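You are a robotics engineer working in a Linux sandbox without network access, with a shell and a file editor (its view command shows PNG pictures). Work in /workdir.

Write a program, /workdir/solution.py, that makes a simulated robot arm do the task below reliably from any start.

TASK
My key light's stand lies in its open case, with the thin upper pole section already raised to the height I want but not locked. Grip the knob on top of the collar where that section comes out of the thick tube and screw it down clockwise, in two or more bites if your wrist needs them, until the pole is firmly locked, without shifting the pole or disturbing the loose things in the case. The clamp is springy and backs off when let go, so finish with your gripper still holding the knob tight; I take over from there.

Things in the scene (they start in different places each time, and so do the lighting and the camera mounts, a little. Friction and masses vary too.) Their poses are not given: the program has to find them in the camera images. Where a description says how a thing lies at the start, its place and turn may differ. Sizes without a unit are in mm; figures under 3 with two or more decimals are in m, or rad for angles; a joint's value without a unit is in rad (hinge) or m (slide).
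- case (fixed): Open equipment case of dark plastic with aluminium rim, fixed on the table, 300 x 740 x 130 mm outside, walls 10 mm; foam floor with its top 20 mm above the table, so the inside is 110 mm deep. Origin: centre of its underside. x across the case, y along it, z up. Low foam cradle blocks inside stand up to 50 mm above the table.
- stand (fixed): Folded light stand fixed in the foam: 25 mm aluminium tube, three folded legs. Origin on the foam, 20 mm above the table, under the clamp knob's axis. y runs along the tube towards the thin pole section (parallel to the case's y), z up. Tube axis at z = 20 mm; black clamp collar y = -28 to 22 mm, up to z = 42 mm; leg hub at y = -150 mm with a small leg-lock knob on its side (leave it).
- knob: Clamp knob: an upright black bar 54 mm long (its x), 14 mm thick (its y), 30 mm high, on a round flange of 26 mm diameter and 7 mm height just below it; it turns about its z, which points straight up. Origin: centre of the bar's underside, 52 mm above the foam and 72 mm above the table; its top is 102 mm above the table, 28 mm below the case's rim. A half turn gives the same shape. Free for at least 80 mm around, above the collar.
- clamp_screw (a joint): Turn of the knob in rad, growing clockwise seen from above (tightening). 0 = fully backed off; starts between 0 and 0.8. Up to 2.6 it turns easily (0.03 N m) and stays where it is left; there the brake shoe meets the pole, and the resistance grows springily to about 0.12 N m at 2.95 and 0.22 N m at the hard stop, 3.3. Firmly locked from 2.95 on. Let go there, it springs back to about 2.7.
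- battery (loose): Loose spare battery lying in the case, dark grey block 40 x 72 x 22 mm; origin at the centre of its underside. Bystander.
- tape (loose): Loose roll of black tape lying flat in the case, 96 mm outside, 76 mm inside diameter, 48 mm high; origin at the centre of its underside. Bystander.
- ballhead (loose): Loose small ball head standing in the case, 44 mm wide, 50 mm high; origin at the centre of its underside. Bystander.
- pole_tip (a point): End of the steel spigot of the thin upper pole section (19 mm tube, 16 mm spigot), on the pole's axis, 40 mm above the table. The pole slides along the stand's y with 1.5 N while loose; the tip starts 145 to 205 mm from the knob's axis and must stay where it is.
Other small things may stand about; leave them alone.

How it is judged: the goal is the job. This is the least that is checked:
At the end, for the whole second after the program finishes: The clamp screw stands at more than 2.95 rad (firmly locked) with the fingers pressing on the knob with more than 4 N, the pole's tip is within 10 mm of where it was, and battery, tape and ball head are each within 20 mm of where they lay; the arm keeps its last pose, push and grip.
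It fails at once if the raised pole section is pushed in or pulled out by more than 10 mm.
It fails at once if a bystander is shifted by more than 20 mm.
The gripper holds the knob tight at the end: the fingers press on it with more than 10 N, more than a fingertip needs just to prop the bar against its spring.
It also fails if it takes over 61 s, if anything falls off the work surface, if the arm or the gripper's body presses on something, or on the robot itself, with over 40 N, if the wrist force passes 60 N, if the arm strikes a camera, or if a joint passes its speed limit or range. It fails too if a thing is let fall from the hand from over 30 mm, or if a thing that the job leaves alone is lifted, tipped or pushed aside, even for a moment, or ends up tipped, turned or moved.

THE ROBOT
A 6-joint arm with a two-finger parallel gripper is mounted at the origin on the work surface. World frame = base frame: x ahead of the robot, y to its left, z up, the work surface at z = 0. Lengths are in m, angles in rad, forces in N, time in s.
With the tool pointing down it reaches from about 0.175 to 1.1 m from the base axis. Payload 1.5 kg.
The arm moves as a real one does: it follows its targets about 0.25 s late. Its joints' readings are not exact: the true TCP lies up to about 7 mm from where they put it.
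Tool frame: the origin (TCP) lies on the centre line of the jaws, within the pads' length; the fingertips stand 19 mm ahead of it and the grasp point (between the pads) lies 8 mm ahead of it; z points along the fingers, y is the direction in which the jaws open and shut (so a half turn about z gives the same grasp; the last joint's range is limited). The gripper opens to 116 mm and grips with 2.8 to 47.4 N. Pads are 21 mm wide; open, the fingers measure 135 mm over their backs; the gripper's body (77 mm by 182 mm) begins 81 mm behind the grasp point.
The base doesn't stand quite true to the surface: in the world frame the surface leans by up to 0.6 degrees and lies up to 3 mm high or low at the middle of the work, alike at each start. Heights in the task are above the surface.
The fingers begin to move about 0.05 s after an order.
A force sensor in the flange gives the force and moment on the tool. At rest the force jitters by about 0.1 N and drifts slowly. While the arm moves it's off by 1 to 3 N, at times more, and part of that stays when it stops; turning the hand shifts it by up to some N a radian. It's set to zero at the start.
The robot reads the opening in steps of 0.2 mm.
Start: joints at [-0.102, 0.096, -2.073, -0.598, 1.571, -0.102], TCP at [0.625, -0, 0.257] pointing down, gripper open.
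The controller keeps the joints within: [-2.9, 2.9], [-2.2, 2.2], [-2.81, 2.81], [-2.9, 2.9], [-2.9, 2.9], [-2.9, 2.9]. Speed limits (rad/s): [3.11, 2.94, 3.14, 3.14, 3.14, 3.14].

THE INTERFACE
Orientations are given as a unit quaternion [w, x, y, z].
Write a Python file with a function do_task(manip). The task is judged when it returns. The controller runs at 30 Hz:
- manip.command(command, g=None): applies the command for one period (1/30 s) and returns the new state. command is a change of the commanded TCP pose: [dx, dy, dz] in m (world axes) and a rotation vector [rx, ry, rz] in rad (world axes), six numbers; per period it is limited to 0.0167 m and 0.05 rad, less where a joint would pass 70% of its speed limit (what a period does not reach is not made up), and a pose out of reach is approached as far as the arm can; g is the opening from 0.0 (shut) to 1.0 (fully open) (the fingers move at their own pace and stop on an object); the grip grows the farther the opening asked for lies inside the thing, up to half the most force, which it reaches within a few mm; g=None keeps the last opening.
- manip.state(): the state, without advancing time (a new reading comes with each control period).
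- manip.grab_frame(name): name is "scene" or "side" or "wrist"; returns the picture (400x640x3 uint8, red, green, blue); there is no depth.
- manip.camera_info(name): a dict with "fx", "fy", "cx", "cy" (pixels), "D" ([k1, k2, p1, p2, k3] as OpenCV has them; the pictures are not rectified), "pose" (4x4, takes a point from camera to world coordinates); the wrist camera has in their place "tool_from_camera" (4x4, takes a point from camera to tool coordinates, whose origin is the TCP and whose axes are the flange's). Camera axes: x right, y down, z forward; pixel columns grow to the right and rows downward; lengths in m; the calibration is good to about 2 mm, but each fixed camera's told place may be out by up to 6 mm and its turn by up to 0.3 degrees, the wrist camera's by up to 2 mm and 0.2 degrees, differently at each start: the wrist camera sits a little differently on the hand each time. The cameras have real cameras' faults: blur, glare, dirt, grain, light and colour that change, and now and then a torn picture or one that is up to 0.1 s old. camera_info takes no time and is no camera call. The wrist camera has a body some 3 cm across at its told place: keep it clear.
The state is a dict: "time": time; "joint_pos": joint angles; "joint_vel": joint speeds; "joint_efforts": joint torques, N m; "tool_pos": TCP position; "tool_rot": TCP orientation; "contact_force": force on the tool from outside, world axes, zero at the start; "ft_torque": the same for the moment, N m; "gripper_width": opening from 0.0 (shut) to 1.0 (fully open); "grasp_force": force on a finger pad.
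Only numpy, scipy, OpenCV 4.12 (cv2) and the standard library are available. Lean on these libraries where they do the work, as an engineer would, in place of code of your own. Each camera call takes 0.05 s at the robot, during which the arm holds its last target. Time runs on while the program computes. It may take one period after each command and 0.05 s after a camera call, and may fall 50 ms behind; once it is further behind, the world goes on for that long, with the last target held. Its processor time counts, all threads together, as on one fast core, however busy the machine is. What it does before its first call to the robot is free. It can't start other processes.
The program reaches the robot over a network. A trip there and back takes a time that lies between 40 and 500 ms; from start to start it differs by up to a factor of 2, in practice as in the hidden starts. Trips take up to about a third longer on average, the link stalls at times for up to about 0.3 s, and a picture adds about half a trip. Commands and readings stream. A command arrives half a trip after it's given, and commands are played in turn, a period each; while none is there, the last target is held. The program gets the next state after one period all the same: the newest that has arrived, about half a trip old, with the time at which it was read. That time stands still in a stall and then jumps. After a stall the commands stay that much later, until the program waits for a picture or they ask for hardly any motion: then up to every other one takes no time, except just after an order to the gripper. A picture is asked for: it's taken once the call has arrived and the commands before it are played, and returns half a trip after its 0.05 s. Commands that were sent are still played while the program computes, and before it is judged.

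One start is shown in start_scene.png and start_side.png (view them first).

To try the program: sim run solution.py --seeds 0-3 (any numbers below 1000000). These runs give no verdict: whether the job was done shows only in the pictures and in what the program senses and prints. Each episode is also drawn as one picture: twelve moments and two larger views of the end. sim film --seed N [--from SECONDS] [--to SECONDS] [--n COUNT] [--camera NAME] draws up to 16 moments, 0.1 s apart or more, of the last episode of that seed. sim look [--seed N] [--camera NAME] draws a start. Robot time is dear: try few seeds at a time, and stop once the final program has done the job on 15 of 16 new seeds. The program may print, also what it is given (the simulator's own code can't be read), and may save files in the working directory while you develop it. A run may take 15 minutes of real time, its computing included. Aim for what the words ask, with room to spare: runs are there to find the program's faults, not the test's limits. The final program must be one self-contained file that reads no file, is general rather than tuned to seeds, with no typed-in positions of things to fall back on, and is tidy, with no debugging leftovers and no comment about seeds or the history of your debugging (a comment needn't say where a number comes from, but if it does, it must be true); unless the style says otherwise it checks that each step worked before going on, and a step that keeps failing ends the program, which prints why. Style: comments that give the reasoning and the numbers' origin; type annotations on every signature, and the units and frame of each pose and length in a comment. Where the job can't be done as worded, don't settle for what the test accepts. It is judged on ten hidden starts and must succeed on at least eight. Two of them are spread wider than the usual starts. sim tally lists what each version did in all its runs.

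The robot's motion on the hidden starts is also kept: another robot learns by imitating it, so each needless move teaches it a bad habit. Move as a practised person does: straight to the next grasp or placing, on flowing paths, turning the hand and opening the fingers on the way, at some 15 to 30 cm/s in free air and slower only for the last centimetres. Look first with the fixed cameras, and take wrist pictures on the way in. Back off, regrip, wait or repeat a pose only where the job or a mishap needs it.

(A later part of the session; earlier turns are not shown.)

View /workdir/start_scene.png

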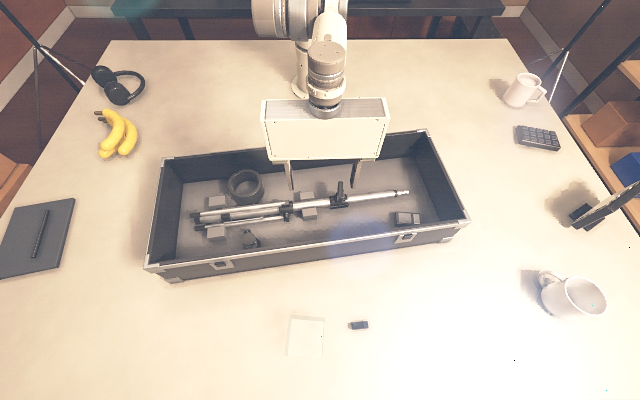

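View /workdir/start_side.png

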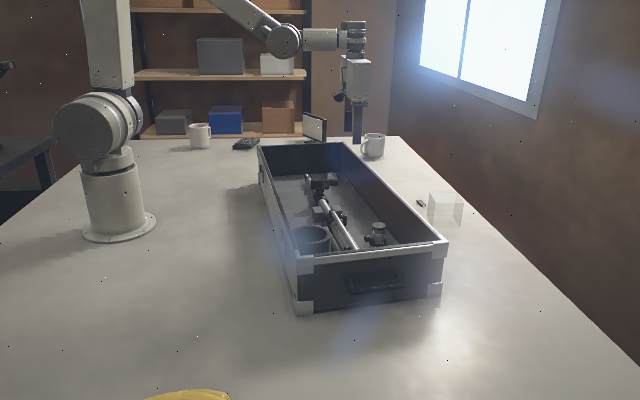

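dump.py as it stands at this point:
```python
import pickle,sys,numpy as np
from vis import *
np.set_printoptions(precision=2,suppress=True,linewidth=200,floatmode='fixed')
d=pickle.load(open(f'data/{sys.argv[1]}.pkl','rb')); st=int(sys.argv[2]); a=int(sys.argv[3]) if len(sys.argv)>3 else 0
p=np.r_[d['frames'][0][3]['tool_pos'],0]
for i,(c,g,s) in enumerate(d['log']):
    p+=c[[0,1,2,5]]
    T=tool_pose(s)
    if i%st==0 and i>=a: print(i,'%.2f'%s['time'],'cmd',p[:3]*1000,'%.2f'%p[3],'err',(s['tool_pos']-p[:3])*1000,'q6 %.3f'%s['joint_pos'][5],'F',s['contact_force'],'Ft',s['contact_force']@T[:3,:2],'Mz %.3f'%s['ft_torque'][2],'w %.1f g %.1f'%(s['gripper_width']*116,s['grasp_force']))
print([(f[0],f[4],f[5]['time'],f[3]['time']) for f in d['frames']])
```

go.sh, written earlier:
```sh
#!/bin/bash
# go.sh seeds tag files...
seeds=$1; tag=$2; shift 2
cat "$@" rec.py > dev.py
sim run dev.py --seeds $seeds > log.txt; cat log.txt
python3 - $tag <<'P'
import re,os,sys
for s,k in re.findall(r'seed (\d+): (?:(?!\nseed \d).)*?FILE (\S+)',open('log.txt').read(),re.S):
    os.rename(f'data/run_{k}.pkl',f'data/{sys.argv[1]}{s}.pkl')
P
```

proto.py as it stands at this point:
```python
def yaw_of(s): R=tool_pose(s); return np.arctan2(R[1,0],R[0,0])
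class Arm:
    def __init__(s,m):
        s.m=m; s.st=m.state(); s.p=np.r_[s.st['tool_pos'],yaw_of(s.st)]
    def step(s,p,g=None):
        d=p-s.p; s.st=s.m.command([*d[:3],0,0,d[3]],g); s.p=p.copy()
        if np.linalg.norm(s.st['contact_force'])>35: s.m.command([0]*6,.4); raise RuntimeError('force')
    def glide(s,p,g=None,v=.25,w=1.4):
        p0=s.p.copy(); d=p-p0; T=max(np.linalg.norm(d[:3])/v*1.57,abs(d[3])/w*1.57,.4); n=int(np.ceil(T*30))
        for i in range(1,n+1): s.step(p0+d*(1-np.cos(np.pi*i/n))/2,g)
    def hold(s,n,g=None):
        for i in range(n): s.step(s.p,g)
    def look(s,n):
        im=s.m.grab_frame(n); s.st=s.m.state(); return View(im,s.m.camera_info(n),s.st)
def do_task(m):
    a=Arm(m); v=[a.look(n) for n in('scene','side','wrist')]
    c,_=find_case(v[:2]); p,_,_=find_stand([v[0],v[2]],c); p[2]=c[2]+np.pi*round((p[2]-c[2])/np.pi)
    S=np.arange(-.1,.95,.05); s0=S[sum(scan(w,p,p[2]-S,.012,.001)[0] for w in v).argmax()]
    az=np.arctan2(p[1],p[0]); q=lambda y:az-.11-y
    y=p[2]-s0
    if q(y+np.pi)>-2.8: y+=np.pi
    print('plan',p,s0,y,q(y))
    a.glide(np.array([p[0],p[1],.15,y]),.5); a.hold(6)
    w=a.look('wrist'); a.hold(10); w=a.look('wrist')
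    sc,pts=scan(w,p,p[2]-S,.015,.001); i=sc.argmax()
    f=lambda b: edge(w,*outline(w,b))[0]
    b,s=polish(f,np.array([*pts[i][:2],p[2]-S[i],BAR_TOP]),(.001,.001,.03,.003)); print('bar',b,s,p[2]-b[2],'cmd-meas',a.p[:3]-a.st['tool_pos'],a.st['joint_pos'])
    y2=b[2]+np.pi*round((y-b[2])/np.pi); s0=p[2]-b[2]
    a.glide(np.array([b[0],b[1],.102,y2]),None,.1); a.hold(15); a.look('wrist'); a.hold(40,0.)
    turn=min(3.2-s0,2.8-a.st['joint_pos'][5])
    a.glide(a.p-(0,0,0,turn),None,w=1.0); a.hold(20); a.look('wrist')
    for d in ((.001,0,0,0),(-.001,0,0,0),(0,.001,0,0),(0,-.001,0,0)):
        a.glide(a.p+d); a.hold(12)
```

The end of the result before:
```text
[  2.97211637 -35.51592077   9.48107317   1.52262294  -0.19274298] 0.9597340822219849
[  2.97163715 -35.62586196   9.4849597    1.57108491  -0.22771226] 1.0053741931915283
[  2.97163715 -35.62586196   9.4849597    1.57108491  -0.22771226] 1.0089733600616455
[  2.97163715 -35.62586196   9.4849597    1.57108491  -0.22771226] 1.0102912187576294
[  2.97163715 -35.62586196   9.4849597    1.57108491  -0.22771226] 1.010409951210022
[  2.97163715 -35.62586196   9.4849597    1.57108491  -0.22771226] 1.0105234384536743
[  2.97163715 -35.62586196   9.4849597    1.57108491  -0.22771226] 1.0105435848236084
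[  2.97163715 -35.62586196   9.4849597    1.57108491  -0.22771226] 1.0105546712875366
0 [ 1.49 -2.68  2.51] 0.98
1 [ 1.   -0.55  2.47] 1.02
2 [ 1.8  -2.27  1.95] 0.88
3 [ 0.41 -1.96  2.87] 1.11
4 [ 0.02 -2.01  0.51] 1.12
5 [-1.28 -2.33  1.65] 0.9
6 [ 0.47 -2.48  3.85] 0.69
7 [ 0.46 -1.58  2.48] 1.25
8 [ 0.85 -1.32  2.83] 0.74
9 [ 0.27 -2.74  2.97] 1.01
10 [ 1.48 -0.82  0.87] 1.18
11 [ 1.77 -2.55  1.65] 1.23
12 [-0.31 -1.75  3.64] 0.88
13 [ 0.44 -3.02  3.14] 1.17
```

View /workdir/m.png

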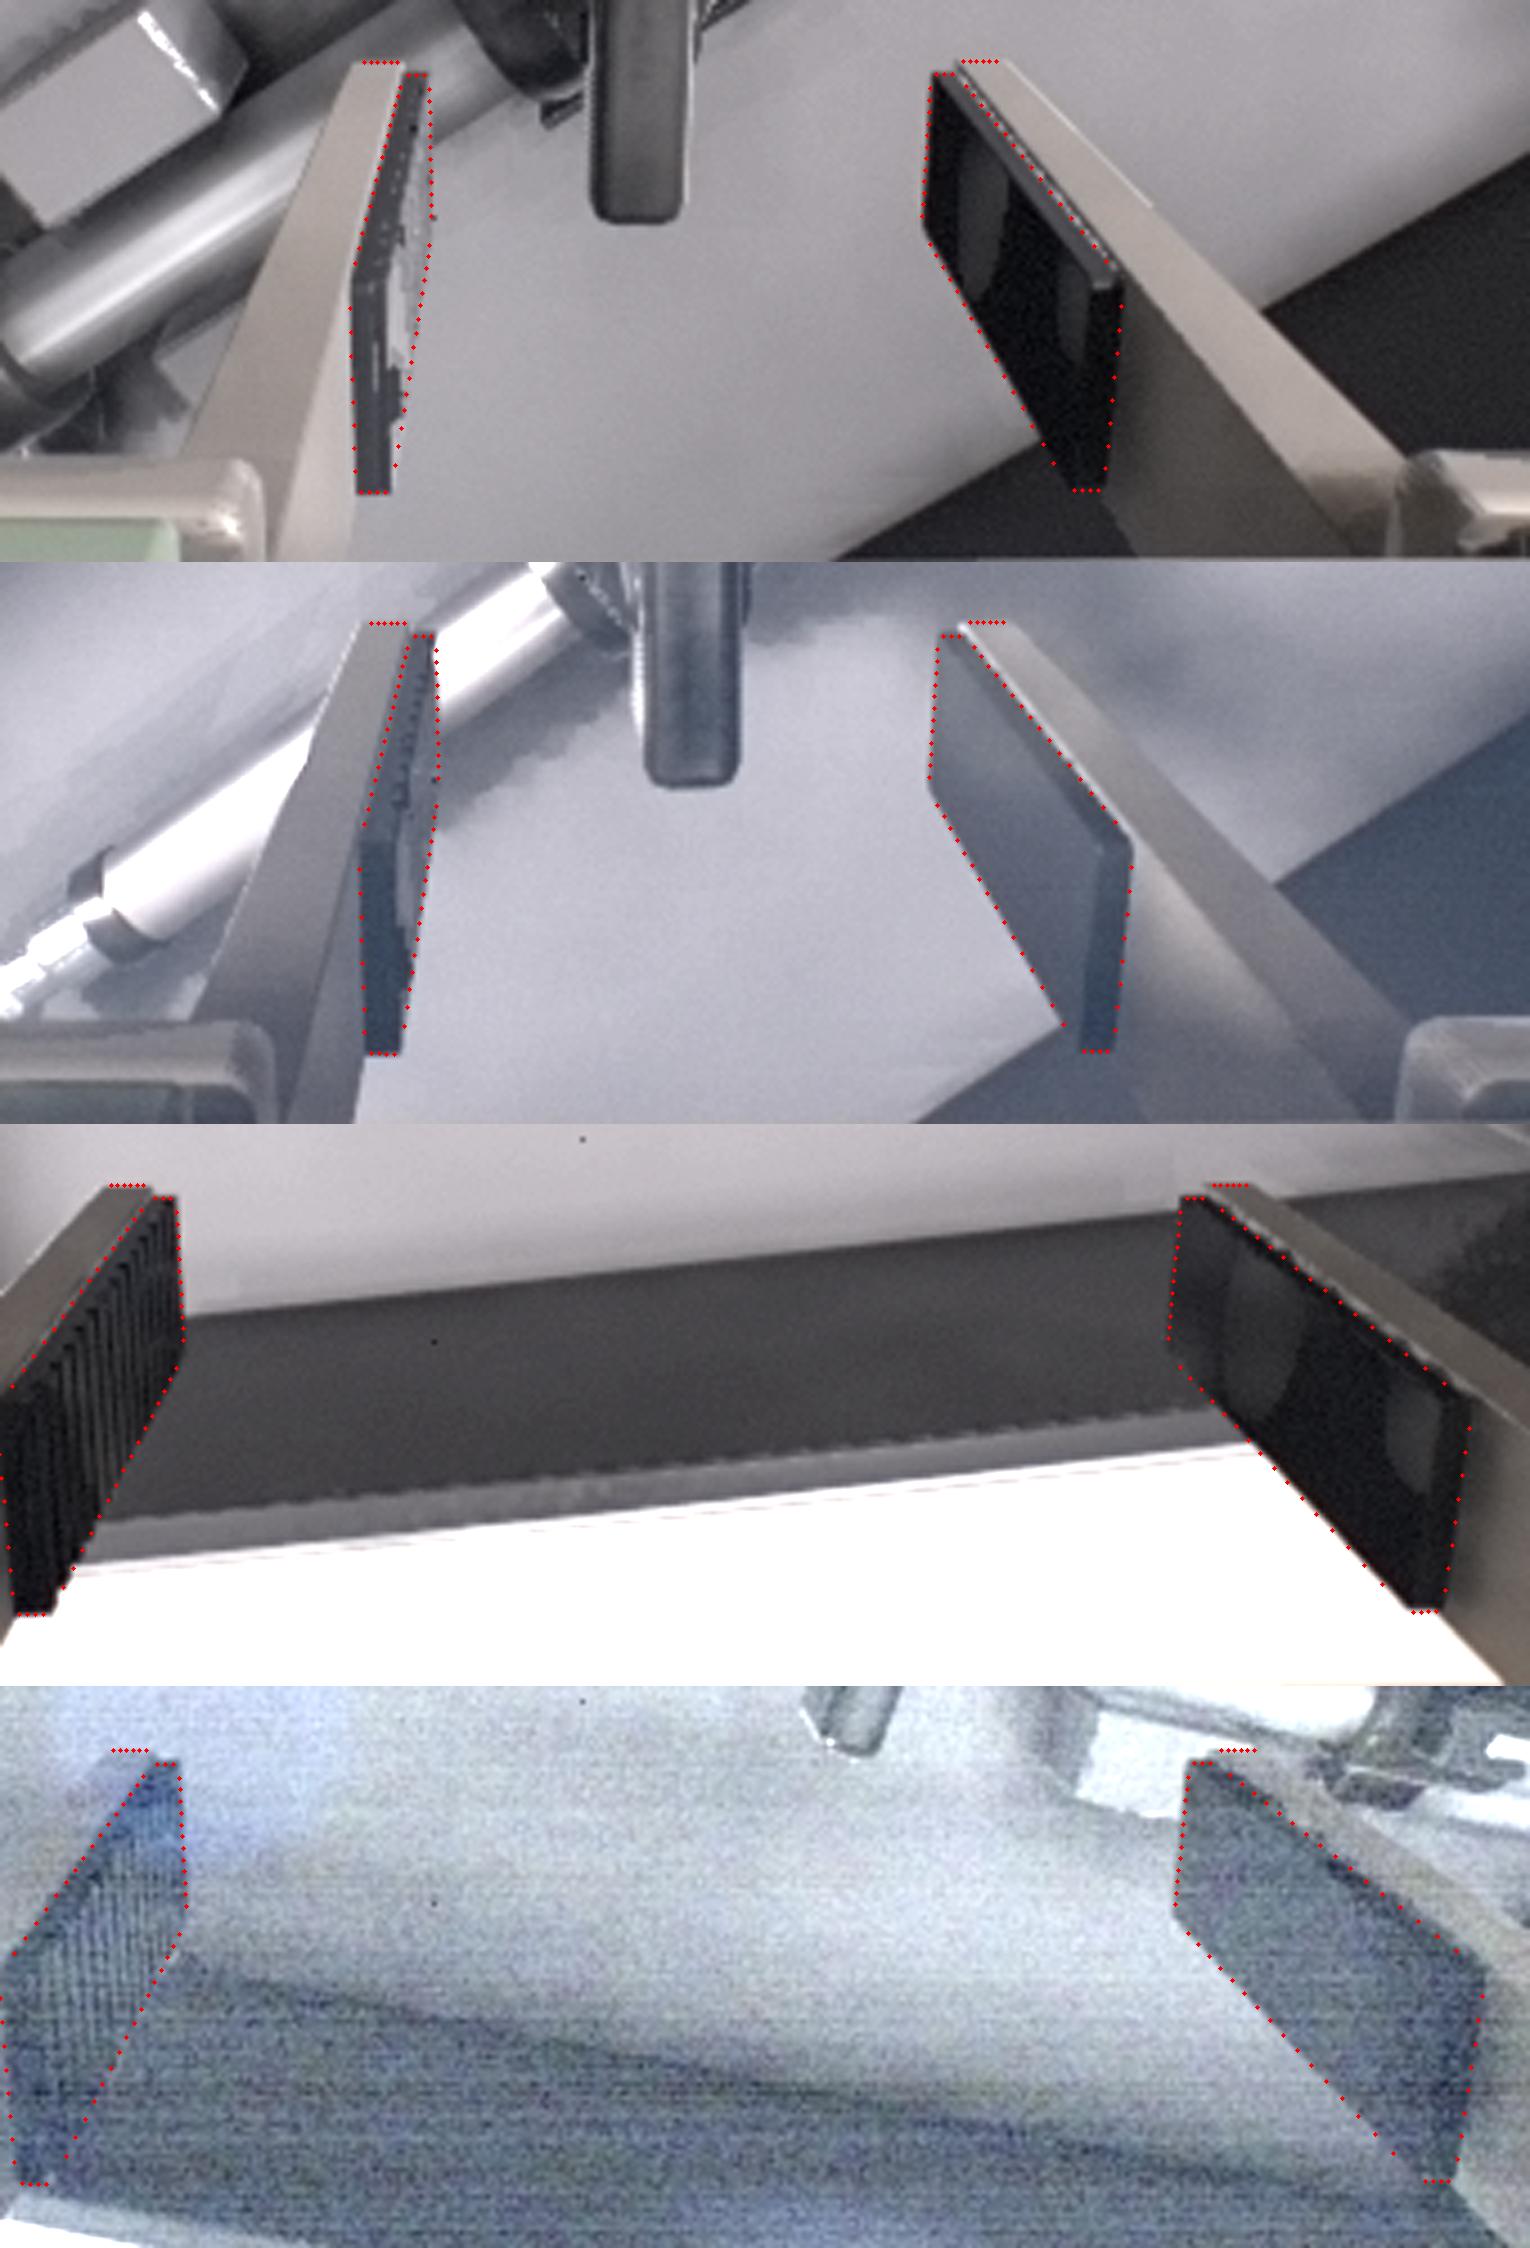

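```bash
cd /workdir; python3 - <<'E'
import pickle,numpy as np
np.set_printoptions(precision=2,suppress=True,linewidth=220,floatmode='fixed')
for n,i0,idx in((3,158,[147,152,158,162,163,164,165,170,190,204,206]),(9,98,[82,90,98,101,102,105,130,150,159,165,171,177,183,184])):
    L=pickle.load(open(f'data/a{n}.pkl','rb'))['log']; s0=L[i0][2]
    for i in idx:
        if i>=len(L): continue
        s=L[i][2]; print(i,'dq',(s['joint_pos']-s0['joint_pos'])[:5]*1000,'dtau',s['joint_efforts']-s0['joint_efforts'],'F',s['contact_force']-s0['contact_force'],'M',s['ft_torque']-s0['ft_torque'],'dm',(s['tool_pos']-s0['tool_pos'])*1e3)
L=pickle.load(open(f'data/a9.pkl','rb'))['log']; s0=L[46][2]
for i in range(30,47): s=L[i][2]; print(i,s['time'],(s['joint_pos']-s0['joint_pos'])*1000,s['joint_efforts']-s0['joint_efforts'],s['joint_vel']*1000)
E
```

```text
147 dq [-0.00 -0.34  0.07  0.13 -0.00] dtau [ 1.05 -0.09  0.00  0.03  0.01 -0.01] F [ 0.32  0.09 -0.15] M [ 0.01 -0.00  0.00] dm [ 0.07 -0.01  0.24]
152 dq [-0.01 -0.08  0.02  0.02 -0.00] dtau [ 0.48 -0.04 -0.02  0.00  0.00 -0.03] F [ 0.24  0.28 -0.25] M [-0.01  0.00 -0.00] dm [ 0.02 -0.01  0.06]
158 dq [0.00 0.00 0.00 0.00 0.00] dtau [0.00 0.00 0.00 0.00 0.00 0.00] F [0.00 0.00 0.00] M [0.00 0.00 0.00] dm [0.00 0.00 0.00]
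162 dq [-0.23 -0.09 -0.33  0.36 -4.62] dtau [-0.44  0.06  1.19  0.01  1.97 -0.01] F [-15.95 -10.55  10.60] M [-2.18  3.38 -0.02] dm [-0.32 -1.16 -0.15]
163 dq [-0.18 -0.30 -0.99  0.00 -8.11] dtau [-0.45  0.09  2.85  0.02  2.54 -0.01] F [-18.13 -11.64  23.00] M [-2.58  3.87 -0.04] dm [-0.65 -1.89 -0.26]
164 dq [-0.19 -0.31 -1.02 -0.04 -8.10] dtau [-0.44  0.09  1.61  0.01  2.53 -0.02] F [-16.65 -11.21  23.10] M [-2.56  3.62 -0.04] dm [-0.66 -1.89 -0.26]
165 dq [-0.19 -0.31 -1.02 -0.04 -8.08] dtau [-0.44  0.10  1.59  0.03  2.52 -0.00] F [-16.77 -11.08  23.27] M [-2.53  3.61 -0.03] dm [-0.66 -1.89 -0.26]
170 dq [-0.19 -0.31 -1.02 -0.04 -8.08] dtau [-0.44  0.09  1.60  0.03  2.53 -0.01] F [-16.68 -11.33  23.14] M [-2.52  3.62 -0.04] dm [-0.66 -1.89 -0.26]
190 dq [-0.19 -0.31 -1.03 -0.04 -8.08] dtau [-0.43  0.09  1.62  0.02  2.53 -0.02] F [-16.66 -11.05  23.11] M [-2.52  3.61 -0.02] dm [-0.66 -1.89 -0.26]
204 dq [-0.21 -0.32 -1.04 -0.01 -8.24] dtau [-0.45  0.10  1.58  0.02  2.51  0.11] F [-17.82 -12.39  24.26] M [-2.75  3.91  0.02] dm [-0.68 -1.94 -0.27]
82 dq [ 0.03 -0.35  0.07  0.12 -0.01] dtau [-0.01 -0.09  0.03 -0.01  0.02 -0.01] F [-0.08  0.11 -0.16] M [ 0.00  0.02 -0.00] dm [0.08 0.02 0.24]
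90 dq [-0.00 -0.06  0.02  0.00 -0.00] dtau [ 0.01 -0.01  0.01 -0.01  0.01  0.01] F [-0.07  0.21 -0.15] M [-0.01  0.02 -0.01] dm [ 0.02 -0.00  0.05]
98 dq [0.00 0.00 0.00 0.00 0.00] dtau [0.00 0.00 0.00 0.00 0.00 0.00] F [0.00 0.00 0.00] M [0.00 0.00 0.00] dm [0.00 0.00 0.00]
101 dq [ 0.24  0.10  0.05 -0.59  6.13] dtau [ 0.01 -0.87 -0.01  0.50 -2.70  0.01] F [ 6.58 16.91 -6.60] M [ 2.92 -1.41 -0.02] dm [0.10 1.52 0.06]
102 dq [ 0.17  0.19  0.02 -0.91  6.32] dtau [-0.01 -1.95 -0.01  0.39 -1.99  0.00] F [ 2.86 11.21 -3.72] M [ 2.41 -0.65 -0.01] dm [0.13 1.52 0.04]
105 dq [ 0.17  0.26  0.05 -0.94  6.30] dtau [ 0.00 -0.99 -0.00  0.35 -1.99  0.02] F [ 1.52 11.17 -0.79] M [ 2.33 -0.34 -0.01] dm [0.15 1.52 0.02]
130 dq [ 0.17  0.26  0.05 -0.94  6.30] dtau [ 0.00 -0.99 -0.01  0.34 -2.01  0.02] F [ 1.65 11.19 -0.53] M [ 2.34 -0.36 -0.01] dm [0.15 1.52 0.02]
150 dq [ 0.13  0.25  0.02 -0.90  5.85] dtau [-0.01 -0.97  0.00  0.35 -1.99  1.09] F [-0.21  7.81  0.91] M [1.61 0.07 0.04] dm [0.13 1.39 0.01]
159 dq [ 0.10  0.22 -0.03 -0.81  5.05] dtau [-0.01 -0.97 -0.01  0.36 -1.79  1.14] F [-4.19  4.94  3.26] M [1.04 0.87 0.08] dm [ 0.09  1.19 -0.02]
165 dq [ 0.08  0.14 -0.22 -0.85  4.13] dtau [-0.01 -0.96  0.60  0.36 -1.50  1.18] F [-6.54  3.25  8.34] M [0.74 1.45 0.09] dm [-0.00  0.97 -0.05]
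171 dq [ 0.07  0.09 -0.32 -0.71  3.29] dtau [-0.01 -0.96  0.38  0.33 -1.21  1.20] F [-13.66   1.85  12.91] M [0.46 2.86 0.10] dm [-0.08  0.78 -0.09]
177 dq [ 0.07 -0.00 -0.60 -0.69  2.34] dtau [-0.00 -0.98  0.76  0.34 -0.90  1.22] F [-20.25   0.67  20.99] M [0.16 4.18 0.12] dm [-0.23  0.56 -0.16]
183 dq [ 0.06 -0.10 -0.89 -0.65  1.53] dtau [-0.00 -0.97  1.17  0.35 -0.65  1.25] F [-27.38  -1.73  29.29] M [-0.11  5.63  0.13] dm [-0.40  0.37 -0.23]
30 2.4417 [ -46.31  -81.27   -2.50   77.40    0.01 -103.65] [ -0.03   3.32 -12.57   0.18  -0.00   0.07] [ 192.91  334.96   -0.37 -318.92    0.42  421.31]
31 2.475 [-40.03 -70.30  -2.50  67.11   0.01 -89.94] [ -0.65   0.85 -11.98   0.19  -0.01   0.07] [ 183.18  321.59    0.45 -303.43    0.09  400.52]
32 2.5083 [-34.09 -59.82  -2.50  57.47   0.02 -77.02] [ -1.27  -1.59 -11.27   0.21   0.00   0.05] [ 173.27  306.05    0.00 -277.43    0.54  373.59]
33 2.9583 [-2.02 -3.76 -2.46  2.81  0.00 -3.98] [-0.39 -0.63 -4.01  0.27  0.00  0.01] [  8.99  15.21   0.62 -20.82  -1.05  29.41]
34 2.9917 [-1.72 -3.27 -2.45  2.15  0.00 -3.10] [-0.29 -0.34 -3.49  0.26 -0.02  0.02] [  7.58  14.26   0.86 -19.51  -0.34  22.94]
35 3.0083 [-1.59 -3.05 -2.46  1.88  0.01 -2.73] [-0.24 -0.27 -3.25  0.27  0.01 -0.01] [  7.85  13.32  -0.56 -19.56  -0.85  20.53]
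36 3.0417 [-1.38 -2.64 -2.46  1.42  0.00 -2.12] [-0.17 -0.17 -2.70  0.27 -0.01  0.02] [  6.41  11.72   0.56 -13.09  -0.84  16.84]
37 3.0833 [-1.15 -2.19 -2.46  0.99  0.00 -1.54] [-0.12 -0.16 -2.06  0.28 -0.02 -0.01] [  4.67   9.90   0.05 -10.04  -0.70  12.51]
38 3.1167 [-1.00 -1.87 -2.45  0.73  0.00 -1.19] [-0.08 -0.16 -1.51  0.25 -0.01  0.01] [ 4.39  8.11  0.42 -4.99  0.25  7.99]
39 3.15 [-0.85 -1.59 -2.45  0.53  0.00 -0.92] [-0.07 -0.18 -1.00  0.26 -0.03  0.02] [ 3.04  7.77 -0.77 -2.03 -0.10  7.86]
40 3.1667 [-0.79 -1.45 -2.46  0.44  0.00 -0.80] [-0.07 -0.20 -0.77  0.27 -0.01 -0.01] [ 4.68  8.19 -0.01 -5.26  1.22  6.76]
41 3.2 [-0.68 -1.22 -2.46  0.30 -0.00 -0.62] [-0.05 -0.17 -0.23  0.25  0.00 -0.02] [ 3.87  6.47  0.03 -5.94 -0.65  4.05]
42 3.25 [-0.53 -0.92 -2.45  0.14  0.00 -0.41] [-0.05 -0.20  0.56  0.26 -0.01  0.01] [ 2.83  4.13  0.32 -3.83 -0.51  4.64]
43 3.7167 [-0.01 -0.05 -0.00 -0.00 -0.00  0.00] [-0.01 -0.02 -0.11  0.05 -0.01  0.01] [ 0.40  0.38  0.60  1.56  0.43 -0.55]
44 3.75 [-0.01 -0.03 -0.01 -0.00  0.00  0.00] [-0.01 -0.01 -0.07  0.06 -0.00  0.01] [ 0.49  0.76 -0.61  1.03  0.40 -0.79]
45 3.8083 [-0.00 -0.01 -0.00  0.00 -0.00  0.00] [ 0.01 -0.02 -0.00  0.02 -0.02  0.01] [-0.65  0.58 -0.10 -0.08 -0.14  0.07]
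46 3.8417 [0.00 0.00 0.00 0.00 0.00 0.00] [0.00 0.00 0.00 0.00 0.00 0.00] [ 0.14 -0.26  0.07  0.13  1.17  0.48]
```

```bash
cd /workdir; cat >> vis.py <<'E'
def pad_edges(v,gap,off):
    w,t,root,g0=.0095,.019,-.0356,gap-.0002; g1=g0+.003
    L=[((w,g0,t),(-w,g0,t),12),((w,g0,t),(w,g1,t),3),((.011,g1,t),(.011,g0+.008,t),6),((w,g1,t),(w,g1,root),16),((-w,g0,t),(-w,g0,root),16),((w,g1,root),(-w,g1,root),8),((-w,g0,root),(-w,g1,root),4)]
    P=[];D=[]
    for a,b,n in L:
        p=np.linspace(a,b,n+2)[1:-1]; P.append(p); D.append(p+(np.array(b)-a)*.01)
    P=np.vstack(P);D=np.vstack(D); P=np.vstack([P,P*(1,-1,1)]);D=np.vstack([D,D*(1,-1,1)])
    return np.stack([P,D])
def calibrate(vs,gaps):
    E=[pad_edges(v,g,0) for v,g in zip(vs,gaps)]; cl=[v.clear for v in vs]
    for v in vs: v.clear=np.ones_like(v.clear)
    def f(o):
        s=0
        for v,e in zip(vs,E):
            a,b=v.project((e-o)@v.tool[:3,:3].T+v.tool[:3,3]); d=b-a; d/=np.linalg.norm(d,axis=1)[:,None]
            s+=edge(v,a,d[:,::-1]*np.float32([1,-1]))[0]
        return s/len(vs)
    o=max((np.array(c)*.001 for c in product(range(-3,4),range(-5,3),(0,2,4))),key=f)
    o,s=polish(f,o,(.0005,.0005,.001))
    for v,c in zip(vs,cl): v.clear=c; v.pose=v.pose.copy(); v.pose[:3,3]+=v.tool[:3,:3]@o
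    return o,s
E
python3 - <<'E'
s=open('proto.py').read()
s=s[:s.index("    a.glide(np.array([p[0],p[1],.15,y]),.5)")]+'''    a.glide(np.array([p[0],p[1],.15,y]),.5); a.hold(10)
    w=a.look('wrist'); print('cal',calibrate([v[2],w],[.058,a.st['gripper_width']*.058]))
    sc,pts=scan(w,p,p[2]-S,.015,.001); i=sc.argmax()
    f=lambda b: edge(w,*outline(w,b))[0]-.5*((b[3]-BAR_TOP)/.03)**2
    b,s=max((polish(f,np.array([*pts[i][:2],p[2]-S[i],BAR_TOP])+np.r_[(w.pose[:2,3]-pts[i][:2])*dz/.21,0,dz],(.001,.001,.03,.003)) for dz in (-.005,0,.005)),key=lambda r:r[1]); print('bar',b,s,p[2]-b[2],'cmd-meas',a.p[:3]-a.st['tool_pos'],a.st['joint_pos'])
    y2=b[2]+np.pi*round((y-b[2])/np.pi); s0=p[2]-b[2]
    a.glide(np.array([b[0]-.00045,b[1],b[3]-.002,y2]),None,.1); a.hold(20,15/116)
    for wd in (14,13.5,13,12.5,12,11,10,13.3): a.hold(9,wd/116)
    turn=min(3.3-s0,2.8-a.st['joint_pos'][5])
    a.glide(a.p-(0,0,0,turn),None,w=1.0); a.hold(20); a.hold(30,0.); a.look('wrist')
'''
open('proto.py','w').write(s)
E
./go.sh 3,9 b vis.py proto.py; python3 dump.py b3 4 110;python3 dump.py b9 4 50
```

```text
seed 3: stopped at 11.06 s: the program stopped with an error, or used up its computing time (11.06 s, 0.54 s of it while the program computed)
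  peaks (forces smoothed over 0.04 s; joint_speed as a share of its limit): {'wrist_N': 36.21, 'joint_speed': 0.43}
  printed:
    Traceback (most recent call last):
      File "/workdir/dev.py", line 196, in do_task
        try: _inner(r)
             ~~~~~~^^^
      File "/workdir/dev.py", line 181, in do_task
        a.glide(a.p-(0,0,0,turn),None,w=1.0); a.hold(20); a.hold(30,0.); a.look('wrist')
        ~~~~~~~^^^^^^^^^^^^^^^^^^^^^^^^^^^^^
      File "/workdir/dev.py", line 159, in glide
        for i in range(1,n+1): s.step(p0+d*(1-np.cos(np.pi*i/n))/2,g)
                               ~~~~~~^^^^^^^^^^^^^^^^^^^^^^^^^^^^^^^^
      File "/workdir/dev.py", line 156, in step
        if np.linalg.norm(s.st['contact_force'])>35: s.m.command([0]*6,.4); raise RuntimeError('force')
                                                                            ^^^^^^^^^^^^^^^^^^^^^^^^^^^
    RuntimeError: force
    plan [0.68230242 0.02245446 0.11293505] 0.6000000000000001 2.654527707745469 -2.731629743402423
    cal (array([ 0.00035875, -0.00197381,  0.00295821]), np.float64(1.1218619346618652))
    bar [ 0.68164477  0.02142357 -0.49205185  0.09424454] 0.8262401968141543 0.6049869004328166 cmd-meas [-7.32589228e-05  3.21917244e-04 -8.18847343e-04] [-0.06134099  0.36481822 -2.00979922 -0.80327006  1.57080656 -2.71283994]
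    FILE 1799217728237_8438
seed 9: ran (14.81 s, 0.5 s of it while the program computed)
  peaks (forces smoothed over 0.04 s; joint_speed as a share of its limit): {'wrist_N': 12.85, 'joint_speed': 0.32}
  printed:
    plan [0.64716746 0.08478119 0.48274226] 0.5000000000000001 -0.017257740854482173 0.03751941925492426
    cal (array([ 0.00033025, -0.00278558,  0.00285959]), np.float64(1.0397820472717285))
    bar [ 0.64728135  0.08177451 -0.12547839  0.09370627] 0.7753872102020115 0.6082206531121321 cmd-meas [ 0.00174437  0.00096191 -0.00019263] [ 0.03077224  0.31381788 -2.08518547 -0.82526188  1.57080357  0.04835823]
    FILE 1799217730785_8439
seed 3 drawn, picture: /workdir/pics/film_18_3.png
seed 9 drawn, picture: /workdir/pics/film_18_9.png
2 run
112 5.53 cmd [681.81  22.00 124.35] 2.65 err [ 1.26  0.40 25.84] q6 -2.715 F [-3.04 -2.16 -0.38] Ft [ 1.67 -3.33] Mz 0.020 w 57.9 g 0.0
116 5.65 cmd [681.56  21.77 111.58] 2.65 err [ 2.37  0.58 36.09] q6 -2.715 F [-2.85 -2.00  0.15] Ft [ 1.59 -3.10] Mz 0.039 w 57.9 g 0.0
120 5.80 cmd [681.36  21.57 100.70] 2.65 err [ 4.36  0.66 40.31] q6 -2.715 F [-3.10 -2.21 -0.18] Ft [ 1.71 -3.41] Mz 0.028 w 57.9 g 0.0
124 5.90 cmd [681.22  21.45  93.86] 2.65 err [ 5.19  0.74 40.22] q6 -2.715 F [-3.73 -1.68  0.19] Ft [ 2.51 -3.23] Mz 0.023 w 57.9 g 0.0
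128 6.08 cmd [681.19  21.42  92.24] 2.65 err [ 2.15  0.96 24.27] q6 -2.715 F [-3.05 -2.44  0.01] Ft [ 1.55 -3.58] Mz 0.023 w 57.9 g 0.0
132 6.21 cmd [681.19  21.42  92.24] 2.65 err [ 0.86  1.04 13.10] q6 -2.714 F [-3.34 -2.76  0.14] Ft [ 1.65 -4.01] Mz 0.025 w 57.9 g 0.0
136 6.32 cmd [681.19  21.42  92.24] 2.65 err [0.60 1.05 7.14] q6 -2.713 F [-3.27 -1.91 -0.33] Ft [ 1.99 -3.22] Mz 0.037 w 57.8 g 0.0
140 6.47 cmd [681.19  21.42  92.24] 2.65 err [0.52 1.06 3.06] q6 -2.712 F [-3.09 -2.03 -0.05] Ft [ 1.77 -3.24] Mz 0.040 w 42.7 g 0.0
144 6.60 cmd [681.19  21.42  92.24] 2.65 err [0.64 1.05 2.01] q6 -2.712 F [-3.22 -1.86  0.47] Ft [ 1.96 -3.16] Mz 0.026 w 25.5 g 0.0
148 6.73 cmd [681.19  21.42  92.24] 2.65 err [0.47 0.40 1.57] q6 -2.712 F [-8.41 -7.69  6.25] Ft [  3.79 -10.76] Mz 0.046 w 15.8 g 3.8
152 6.88 cmd [681.19  21.42  92.24] 2.65 err [0.36 0.14 1.52] q6 -2.712 F [-10.67  -9.16   8.60] Ft [  5.08 -13.13] Mz 0.018 w 15.2 g 4.9
156 6.98 cmd [681.19  21.42  92.24] 2.65 err [ 0.28 -0.10  1.49] q6 -2.712 F [-14.34 -10.35  10.35] Ft [  7.75 -15.93] Mz 0.024 w 14.6 g 6.5
160 7.13 cmd [681.19  21.42  92.24] 2.65 err [ 0.20 -0.36  1.39] q6 -2.712 F [-9.87 -8.76  7.46] Ft [  4.56 -12.41] Mz 0.032 w 14.1 g 4.5
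164 7.25 cmd [681.19  21.42  92.24] 2.65 err [ 0.19 -0.39  1.39] q6 -2.712 F [-10.48  -9.54   8.11] Ft [  4.73 -13.39] Mz 0.038 w 14.1 g 5.0
168 7.41 cmd [681.19  21.42  92.24] 2.65 err [ 0.18 -0.40  1.39] q6 -2.712 F [-11.13  -9.56   8.48] Ft [  5.30 -13.72] Mz 0.004 w 13.9 g 18.4
172 7.53 cmd [681.19  21.42  92.24] 2.65 err [ 0.19 -0.40  1.39] q6 -2.712 F [-11.25  -9.67   8.53] Ft [  5.35 -13.88] Mz 0.007 w 13.9 g 18.4
176 7.64 cmd [681.19  21.42  92.24] 2.65 err [ 0.18 -0.40  1.39] q6 -2.712 F [-11.32  -9.75   8.40] Ft [  5.37 -13.98] Mz -0.002 w 13.9 g 23.7
180 7.81 cmd [681.19  21.42  92.24] 2.65 err [ 0.19 -0.40  1.39] q6 -2.712 F [-11.40  -9.71   8.62] Ft [  5.46 -13.98] Mz 0.012 w 13.9 g 23.7
184 7.94 cmd [681.19  21.42  92.24] 2.65 err [ 0.18 -0.40  1.39] q6 -2.712 F [-11.34  -9.86   8.65] Ft [  5.33 -14.08] Mz 0.030 w 13.9 g 23.7
188 8.07 cmd [681.19  21.42  92.24] 2.65 err [ 0.18 -0.40  1.39] q6 -2.712 F [-11.08  -9.72   8.61] Ft [  5.17 -13.84] Mz 0.009 w 13.9 g 23.7
192 8.21 cmd [681.19  21.42  92.24] 2.65 err [ 0.18 -0.40  1.39] q6 -2.712 F [-11.27  -9.86   8.43] Ft [  5.28 -14.05] Mz 0.015 w 13.9 g 23.7
196 8.32 cmd [681.19  21.42  92.24] 2.65 err [ 0.18 -0.40  1.39] q6 -2.712 F [-11.27  -9.65   8.30] Ft [  5.37 -13.87] Mz 0.011 w 13.9 g 23.7
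200 8.46 cmd [681.19  21.42  92.24] 2.65 err [ 0.18 -0.40  1.39] q6 -2.712 F [-11.29  -9.74   8.71] Ft [  5.35 -13.96] Mz 0.010 w 13.9 g 23.7
204 8.58 cmd [681.19  21.42  92.24] 2.65 err [ 0.18 -0.40  1.39] q6 -2.712 F [-11.18  -9.66   8.60] Ft [  5.29 -13.83] Mz 0.015 w 13.9 g 23.7
208 8.73 cmd [681.19  21.42  92.24] 2.65 err [ 0.18 -0.40  1.39] q6 -2.712 F [-11.25  -9.81   8.55] Ft [  5.28 -14.00] Mz 0.019 w 13.9 g 23.7
212 8.85 cmd [681.19  21.42  92.24] 2.65 err [ 0.19 -0.40  1.39] q6 -2.712 F [-11.11  -9.93   8.61] Ft [  5.09 -14.04] Mz 0.019 w 13.9 g 23.7
216 8.98 cmd [681.19  21.42  92.24] 2.65 err [ 0.18 -0.40  1.39] q6 -2.712 F [-11.07  -9.78   8.56] Ft [  5.13 -13.88] Mz 0.008 w 13.9 g 23.7
220 9.12 cmd [681.19  21.42  92.24] 2.65 err [ 0.19 -0.40  1.39] q6 -2.712 F [-11.09  -9.79   8.49] Ft [  5.15 -13.90] Mz 0.001 w 13.9 g 23.7
224 9.25 cmd [681.19  21.42  92.24] 2.64 err [ 0.18 -0.40  1.39] q6 -2.712 F [-11.35  -9.65   8.55] Ft [  5.44 -13.90] Mz 0.020 w 13.9 g 23.7
228 9.39 cmd [681.19  21.42  92.24] 2.62 err [ 0.19 -0.40  1.39] q6 -2.712 F [-11.15  -9.68   8.39] Ft [  5.25 -13.83] Mz 0.002 w 13.9 g 23.7
232 9.53 cmd [681.19  21.42  92.24] 2.58 err [ 0.18 -0.40  1.39] q6 -2.712 F [-11.30  -9.60   8.79] Ft [  5.42 -13.84] Mz 0.046 w 13.9 g 23.7
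236 9.64 cmd [681.19  21.42  92.24] 2.53 err [ 0.18 -0.40  1.39] q6 -2.708 F [-11.41  -9.43   8.57] Ft [  5.54 -13.76] Mz 0.051 w 13.9 g 23.7
240 9.79 cmd [681.19  21.42  92.24] 2.47 err [ 0.18 -0.41  1.39] q6 -2.692 F [-11.57  -9.66   8.84] Ft [  5.35 -14.12] Mz 0.049 w 13.9 g 23.7
244 9.94 cmd [681.19  21.42  92.24] 2.40 err [ 0.17 -0.43  1.38] q6 -2.663 F [-12.05 -10.35   9.71] Ft [  4.99 -15.11] Mz 0.051 w 13.9 g 23.7
248 10.07 cmd [681.19  21.42  92.24] 2.32 err [ 0.16 -0.45  1.38] q6 -2.627 F [-12.77 -10.08   9.55] Ft [  5.18 -15.46] Mz 0.040 w 13.9 g 23.7
252 10.21 cmd [681.19  21.42  92.24] 2.22 err [ 0.14 -0.49  1.37] q6 -2.573 F [-14.22 -10.79  10.76] Ft [  5.10 -17.15] Mz 0.050 w 13.9 g 23.7
256 10.32 cmd [681.19  21.42  92.24] 2.12 err [ 0.12 -0.53  1.36] q6 -2.518 F [-16.25 -10.98  11.61] Ft [  5.61 -18.83] Mz 0.049 w 13.9 g 23.7
260 10.47 cmd [681.19  21.42  92.24] 2.01 err [ 0.08 -0.58  1.35] q6 -2.441 F [-16.69 -10.70  13.71] Ft [  4.63 -19.33] Mz 0.051 w 13.9 g 23.7
264 10.60 cmd [681.19  21.42  92.24] 1.90 err [ 0.03 -0.63  1.34] q6 -2.357 F [-17.58 -10.78  16.12] Ft [  3.51 -20.38] Mz 0.042 w 13.9 g 23.7
268 10.73 cmd [681.19  21.42  92.24] 1.78 err [-0.01 -0.68  1.32] q6 -2.263 F [-20.10 -10.60  18.04] Ft [  3.22 -22.56] Mz 0.047 w 13.9 g 23.7
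272 10.88 cmd [681.19  21.42  92.24] 1.65 err [-0.09 -0.73  1.30] q6 -2.154 F [-22.46 -10.66  22.07] Ft [  1.85 -24.87] Mz 0.047 w 13.9 g 23.8
[('scene', 0, 0.0, 0.2333), ('side', 0, 0.2333, 0.5417), ('wrist', 0, 0.5417, 0.8917), ('wrist', 100, 4.625, 4.9583)]
52 3.71 cmd [646.96  82.94 114.36] -0.08 err [ 1.15  1.75 35.17] q6 0.053 F [-0.55 -0.57  0.01] Ft [-0.54  0.59] Mz 0.013 w 57.9 g 0.0
56 3.86 cmd [646.89  82.34 102.67] -0.11 err [ 2.73  2.40 42.09] q6 0.064 F [-0.05 -1.04  0.51] Ft [-0.01  1.04] Mz 0.009 w 57.9 g 0.0
60 3.99 cmd [646.84  81.92  94.59] -0.12 err [ 4.65  2.88 42.28] q6 0.080 F [0.61 0.21 0.28] Ft [ 0.60 -0.24] Mz 0.002 w 57.9 g 0.0
64 4.10 cmd [646.83  81.77  91.70] -0.13 err [ 3.85  3.00 35.13] q6 0.096 F [-0.24 -0.91 -0.46] Ft [-0.19  0.92] Mz -0.004 w 57.9 g 0.0
68 4.26 cmd [646.83  81.77  91.70] -0.13 err [ 1.06  2.91 19.15] q6 0.120 F [-0.01 -0.42 -0.11] Ft [0.03 0.42] Mz -0.005 w 57.9 g 0.0
72 4.39 cmd [646.83  81.77  91.70] -0.13 err [0.31 2.84 9.44] q6 0.136 F [-0.36 -0.31 -0.10] Ft [-0.33  0.34] Mz 0.011 w 57.9 g 0.0
76 4.53 cmd [646.83  81.77  91.70] -0.13 err [0.28 1.66 4.13] q6 0.146 F [-0.31 -0.38  0.11] Ft [-0.26  0.41] Mz 0.004 w 49.0 g 0.0
80 4.65 cmd [646.83  81.77  91.70] -0.13 err [0.53 0.67 2.40] q6 0.150 F [-0.09 -0.56  0.26] Ft [-0.02  0.56] Mz 0.006 w 33.1 g 0.0
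84 4.79 cmd [646.83  81.77  91.70] -0.13 err [0.69 0.16 1.77] q6 0.152 F [-0.09 -0.75  0.37] Ft [0.00 0.75] Mz 0.004 w 17.1 g 0.0
88 4.92 cmd [646.83  81.77  91.70] -0.13 err [ 0.82 -0.56  1.62] q6 0.153 F [-1.99 -3.16  2.86] Ft [-1.58  3.39] Mz 0.002 w 15.2 g 1.4
92 5.03 cmd [646.83  81.77  91.70] -0.13 err [ 0.87 -0.61  1.48] q6 0.153 F [-1.80 -3.77  3.66] Ft [-1.31  3.97] Mz -0.007 w 15.0 g 1.7
96 5.17 cmd [646.83  81.77  91.70] -0.13 err [ 0.88 -0.94  1.41] q6 0.153 F [-4.87 -7.69  7.24] Ft [-3.86  8.25] Mz -0.015 w 14.2 g 3.9
100 5.33 cmd [646.83  81.77  91.70] -0.13 err [ 0.88 -1.00  1.40] q6 0.153 F [-5.15 -7.92  7.48] Ft [-4.10  8.52] Mz -0.024 w 14.1 g 4.1
104 5.44 cmd [646.83  81.77  91.70] -0.13 err [ 0.87 -1.03  1.40] q6 0.153 F [-5.96 -8.38  8.04] Ft [-4.85  9.08] Mz -0.024 w 13.9 g 18.7
108 5.54 cmd [646.83  81.77  91.70] -0.13 err [ 0.87 -1.03  1.40] q6 0.153 F [-5.76 -8.39  8.08] Ft [-4.65  9.06] Mz -0.039 w 13.9 g 18.9
112 5.72 cmd [646.83  81.77  91.70] -0.13 err [ 0.87 -1.04  1.40] q6 0.153 F [-5.98 -8.26  8.08] Ft [-4.88  8.97] Mz -0.028 w 13.9 g 23.7
116 5.86 cmd [646.83  81.77  91.70] -0.13 err [ 0.87 -1.04  1.40] q6 0.153 F [-6.08 -8.52  8.35] Ft [-4.95  9.24] Mz -0.018 w 13.9 g 23.7
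120 5.97 cmd [646.83  81.77  91.70] -0.13 err [ 0.87 -1.03  1.40] q6 0.153 F [-5.92 -8.51  8.25] Ft [-4.79  9.21] Mz -0.029 w 13.9 g 23.7
124 6.08 cmd [646.83  81.77  91.70] -0.13 err [ 0.87 -1.04  1.40] q6 0.153 F [-6.15 -8.62  8.39] Ft [-5.00  9.35] Mz -0.031 w 13.9 g 23.7
128 6.24 cmd [646.83  81.77  91.70] -0.13 err [ 0.87 -1.03  1.41] q6 0.153 F [-6.11 -8.69  8.14] Ft [-4.95  9.41] Mz -0.019 w 13.9 g 23.7
132 6.38 cmd [646.83  81.77  91.70] -0.13 err [ 0.87 -1.04  1.40] q6 0.153 F [-5.93 -8.44  8.32] Ft [-4.80  9.14] Mz -0.029 w 13.9 g 23.7
136 6.51 cmd [646.83  81.77  91.70] -0.13 err [ 0.87 -1.04  1.41] q6 0.153 F [-6.02 -8.45  8.21] Ft [-4.90  9.16] Mz -0.029 w 13.9 g 23.7
140 6.62 cmd [646.83  81.77  91.70] -0.13 err [ 0.87 -1.04  1.40] q6 0.153 F [-6.28 -8.46  8.34] Ft [-5.15  9.21] Mz -0.027 w 13.9 g 23.7
144 6.79 cmd [646.83  81.77  91.70] -0.13 err [ 0.87 -1.03  1.40] q6 0.153 F [-6.12 -8.43  8.27] Ft [-5.00  9.16] Mz -0.025 w 13.9 g 23.7
148 6.93 cmd [646.83  81.77  91.70] -0.13 err [ 0.87 -1.03  1.40] q6 0.153 F [-5.96 -8.48  8.30] Ft [-4.83  9.18] Mz -0.028 w 13.9 g 23.7
152 7.05 cmd [646.83  81.77  91.70] -0.13 err [ 0.87 -1.04  1.41] q6 0.153 F [-5.95 -8.43  8.45] Ft [-4.82  9.13] Mz -0.030 w 13.9 g 23.7
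156 7.18 cmd [646.83  81.77  91.70] -0.13 err [ 0.87 -1.04  1.40] q6 0.153 F [-6.11 -8.41  8.46] Ft [-4.99  9.13] Mz -0.024 w 13.9 g 23.7
160 7.32 cmd [646.83  81.77  91.70] -0.13 err [ 0.87 -1.03  1.40] q6 0.153 F [-6.04 -8.36  8.09] Ft [-4.93  9.07] Mz -0.028 w 13.9 g 23.7
164 7.47 cmd [646.83  81.77  91.70] -0.15 err [ 0.87 -1.04  1.40] q6 0.153 F [-6.04 -8.64  8.22] Ft [-4.89  9.35] Mz -0.034 w 13.9 g 23.7
168 7.58 cmd [646.83  81.77  91.70] -0.19 err [ 0.87 -1.03  1.41] q6 0.153 F [-6.10 -8.44  8.34] Ft [-4.98  9.17] Mz -0.035 w 13.9 g 23.7
172 7.72 cmd [646.83  81.77  91.70] -0.23 err [ 0.87 -1.03  1.40] q6 0.157 F [-6.11 -8.51  8.30] Ft [-4.94  9.25] Mz 0.012 w 13.9 g 23.7
176 7.86 cmd [646.83  81.77  91.70] -0.29 err [ 0.87 -1.03  1.40] q6 0.171 F [-6.01 -8.59  7.62] Ft [-4.70  9.38] Mz 0.018 w 13.9 g 23.7
180 7.97 cmd [646.83  81.77  91.70] -0.36 err [ 0.87 -1.03  1.40] q6 0.190 F [-6.04 -8.62  8.11] Ft [-4.55  9.51] Mz 0.028 w 13.9 g 23.7
184 8.13 cmd [646.83  81.77  91.70] -0.44 err [ 0.87 -1.03  1.40] q6 0.234 F [-6.34 -8.41  7.92] Ft [-4.46  9.55] Mz 0.041 w 13.9 g 23.7
188 8.26 cmd [646.83  81.77  91.70] -0.53 err [ 0.87 -1.03  1.40] q6 0.280 F [-5.83 -8.86  8.46] Ft [-3.41 10.06] Mz 0.037 w 13.9 g 23.7
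192 8.38 cmd [646.83  81.77  91.70] -0.63 err [ 0.87 -1.02  1.40] q6 0.333 F [-6.33 -8.46  8.15] Ft [-3.47  9.99] Mz 0.048 w 13.9 g 23.7
196 8.52 cmd [646.83  81.77  91.70] -0.74 err [ 0.87 -1.02  1.40] q6 0.401 F [-6.87 -8.44  8.73] Ft [-3.29 10.38] Mz 0.054 w 13.9 g 23.7
200 8.66 cmd [646.83  81.77  91.70] -0.86 err [ 0.87 -1.01  1.40] q6 0.486 F [-6.27 -7.93  7.82] Ft [-2.09  9.90] Mz 0.038 w 13.9 g 23.7
204 8.78 cmd [646.83  81.77  91.70] -0.98 err [ 0.87 -1.00  1.40] q6 0.571 F [-6.57 -8.07  8.26] Ft [-1.42 10.32] Mz 0.054 w 13.9 g 23.7
208 8.93 cmd [646.83  81.77  91.70] -1.10 err [ 0.87 -0.99  1.40] q6 0.678 F [-6.50 -7.91  7.74] Ft [-0.36 10.24] Mz 0.069 w 13.9 g 23.7
212 9.05 cmd [646.83  81.77  91.70] -1.23 err [ 0.87 -0.98  1.41] q6 0.779 F [-6.71 -8.55  7.00] Ft [ 0.97 10.83] Mz 0.071 w 13.9 g 23.7
216 9.16 cmd [646.83  81.77  91.70] -1.37 err [ 0.88 -0.98  1.41] q6 0.872 F [-6.44 -7.21  7.76] Ft [1.15 9.61] Mz 0.078 w 13.9 g 23.7
220 9.31 cmd [646.83  81.77  91.70] -1.50 err [ 0.88 -0.97  1.41] q6 1.008 F [-6.95 -7.68  6.72] Ft [ 2.54 10.05] Mz 0.079 w 13.9 g 23.7
224 9.45 cmd [646.83  81.77  91.70] -1.63 err [ 0.89 -0.95  1.41] q6 1.141 F [-7.08 -7.76  6.72] Ft [3.86 9.78] Mz 0.075 w 13.9 g 23.8
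228 9.59 cmd [646.83  81.77  91.70] -1.76 err [ 0.90 -0.93  1.42] q6 1.279 F [-6.96 -7.29  6.67] Ft [4.76 8.89] Mz 0.083 w 13.9 g 23.8
232 9.72 cmd [646.83  81.77  91.70] -1.89 err [ 0.91 -0.92  1.42] q6 1.410 F [-5.53 -6.56  5.58] Ft [5.43 6.65] Mz 0.076 w 13.9 g 23.8
236 9.83 cmd [646.83  81.77  91.70] -2.01 err [ 0.92 -0.91  1.42] q6 1.518 F [-4.89 -6.79  5.25] Ft [6.39 5.42] Mz 0.080 w 13.9 g 23.8
240 9.99 cmd [646.83  81.77  91.70] -2.13 err [ 0.94 -0.90  1.43] q6 1.674 F [-3.22 -5.95  3.11] Ft [6.19 2.75] Mz 0.084 w 13.9 g 23.8
244 10.12 cmd [646.83  81.77  91.70] -2.24 err [ 0.96 -0.89  1.44] q6 1.803 F [-3.32 -5.58  2.11] Ft [6.14 2.10] Mz 0.067 w 13.9 g 23.8
248 10.26 cmd [646.83  81.77  91.70] -2.34 err [ 0.98 -0.88  1.45] q6 1.929 F [-2.44 -5.17  0.78] Ft [5.68 0.62] Mz 0.084 w 13.9 g 23.8
252 10.33 cmd [646.83  81.77  91.70] -2.44 err [ 0.99 -0.88  1.45] q6 1.998 F [-1.49 -5.40 -0.57] Ft [ 5.56 -0.74] Mz 0.066 w 13.9 g 23.8
256 10.49 cmd [646.83  81.77  91.70] -2.52 err [ 1.01 -0.89  1.46] q6 2.138 F [-0.94 -4.76 -1.20] Ft [ 4.57 -1.64] Mz 0.072 w 13.9 g 23.8
260 10.64 cmd [646.83  81.77  91.70] -2.59 err [ 1.06 -0.89  1.45] q6 2.262 F [-1.62 -5.16 -1.52] Ft [ 5.06 -1.90] Mz 0.112 w 13.9 g 23.8
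264 10.73 cmd [646.83  81.77  91.70] -2.65 err [ 1.11 -0.89  1.42] q6 2.332 F [-4.74 -5.19  4.06] Ft [7.02 0.03] Mz 0.181 w 13.9 g 23.8
268 10.93 cmd [646.83  81.77  91.70] -2.70 err [ 1.14 -0.90  1.43] q6 2.472 F [-3.99 -5.45  2.34] Ft [ 6.55 -1.62] Mz 0.359 w 13.9 g 23.8
272 11.03 cmd [646.83  81.77  91.70] -2.74 err [ 1.15 -0.92  1.43] q6 2.533 F [-3.21 -5.09  1.29] Ft [ 5.61 -2.19] Mz 0.422 w 14.1 g 23.8
276 11.19 cmd [646.83  81.77  91.70] -2.76 err [ 1.17 -0.94  1.44] q6 2.618 F [-2.15 -5.28  0.96] Ft [ 4.60 -3.38] Mz 0.563 w 14.1 g 23.9
280 11.32 cmd [646.83  81.77  91.70] -2.77 err [ 1.20 -0.94  1.45] q6 2.676 F [-1.82 -5.37 -0.59] Ft [ 4.14 -3.87] Mz 0.658 w 14.1 g 24.1
284 11.45 cmd [646.83  81.77  91.70] -2.77 err [ 1.23 -0.94  1.48] q6 2.721 F [-0.79 -4.97 -1.95] Ft [ 2.87 -4.13] Mz 0.700 w 14.2 g 24.3
288 11.57 cmd [646.83  81.77  91.70] -2.77 err [ 1.27 -0.93  1.50] q6 2.754 F [-0.28 -5.10 -3.33] Ft [ 2.32 -4.54] Mz 0.740 w 14.2 g 24.6
292 11.72 cmd [646.83  81.77  91.70] -2.77 err [ 1.30 -0.92  1.52] q6 2.778 F [ 1.34 -4.35 -4.93] Ft [ 0.43 -4.52] Mz 0.748 w 14.4 g 24.8
296 11.87 cmd [646.83  81.77  91.70] -2.77 err [ 1.31 -0.92  1.52] q6 2.790 F [ 1.27 -4.42 -4.28] Ft [ 0.46 -4.56] Mz 0.762 w 14.4 g 24.9
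300 11.99 cmd [646.83  81.77  91.70] -2.77 err [ 1.30 -0.92  1.51] q6 2.794 F [ 1.45 -4.59 -4.62] Ft [ 0.34 -4.79] Mz 0.751 w 14.4 g 24.9
304 12.10 cmd [646.83  81.77  91.70] -2.77 err [ 1.38 -0.91  1.47] q6 2.796 F [-2.80 -4.59  1.31] Ft [ 4.28 -3.26] Mz 0.723 w 14.4 g 24.8
308 12.26 cmd [646.83  81.77  91.70] -2.77 err [ 1.37 -0.91  1.47] q6 2.797 F [-2.71 -4.78  0.90] Ft [ 4.26 -3.47] Mz 0.743 w 14.4 g 24.9
312 12.38 cmd [646.83  81.77  91.70] -2.77 err [ 1.38 -0.92  1.47] q6 2.797 F [-2.71 -4.47  1.08] Ft [ 4.14 -3.19] Mz 0.739 w 14.4 g 24.9
316 12.53 cmd [646.83  81.77  91.70] -2.77 err [ 1.38 -0.92  1.47] q6 2.797 F [-2.89 -4.49  0.90] Ft [ 4.32 -3.14] Mz 0.735 w 14.4 g 24.8
320 12.63 cmd [646.83  81.77  91.70] -2.77 err [ 1.38 -0.92  1.47] q6 2.797 F [-2.84 -4.66  0.86] Ft [ 4.34 -3.31] Mz 0.735 w 14.4 g 24.8
324 12.78 cmd [646.83  81.77  91.70] -2.77 err [ 1.37 -0.92  1.47] q6 2.797 F [-2.80 -4.55  1.21] Ft [ 4.26 -3.22] Mz 0.724 w 14.4 g 24.8
328 12.92 cmd [646.83  81.77  91.70] -2.77 err [ 1.37 -0.91  1.47] q6 2.797 F [-2.71 -4.54  1.10] Ft [ 4.17 -3.25] Mz 0.717 w 14.4 g 24.8
[('scene', 0, 0.0, 0.3), ('side', 0, 0.3, 0.6917), ('wrist', 0, 0.6917, 1.0333), ('wrist', 37, 2.6333, 3.0583), ('wrist', 332, 13.025, 13.4)]
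```

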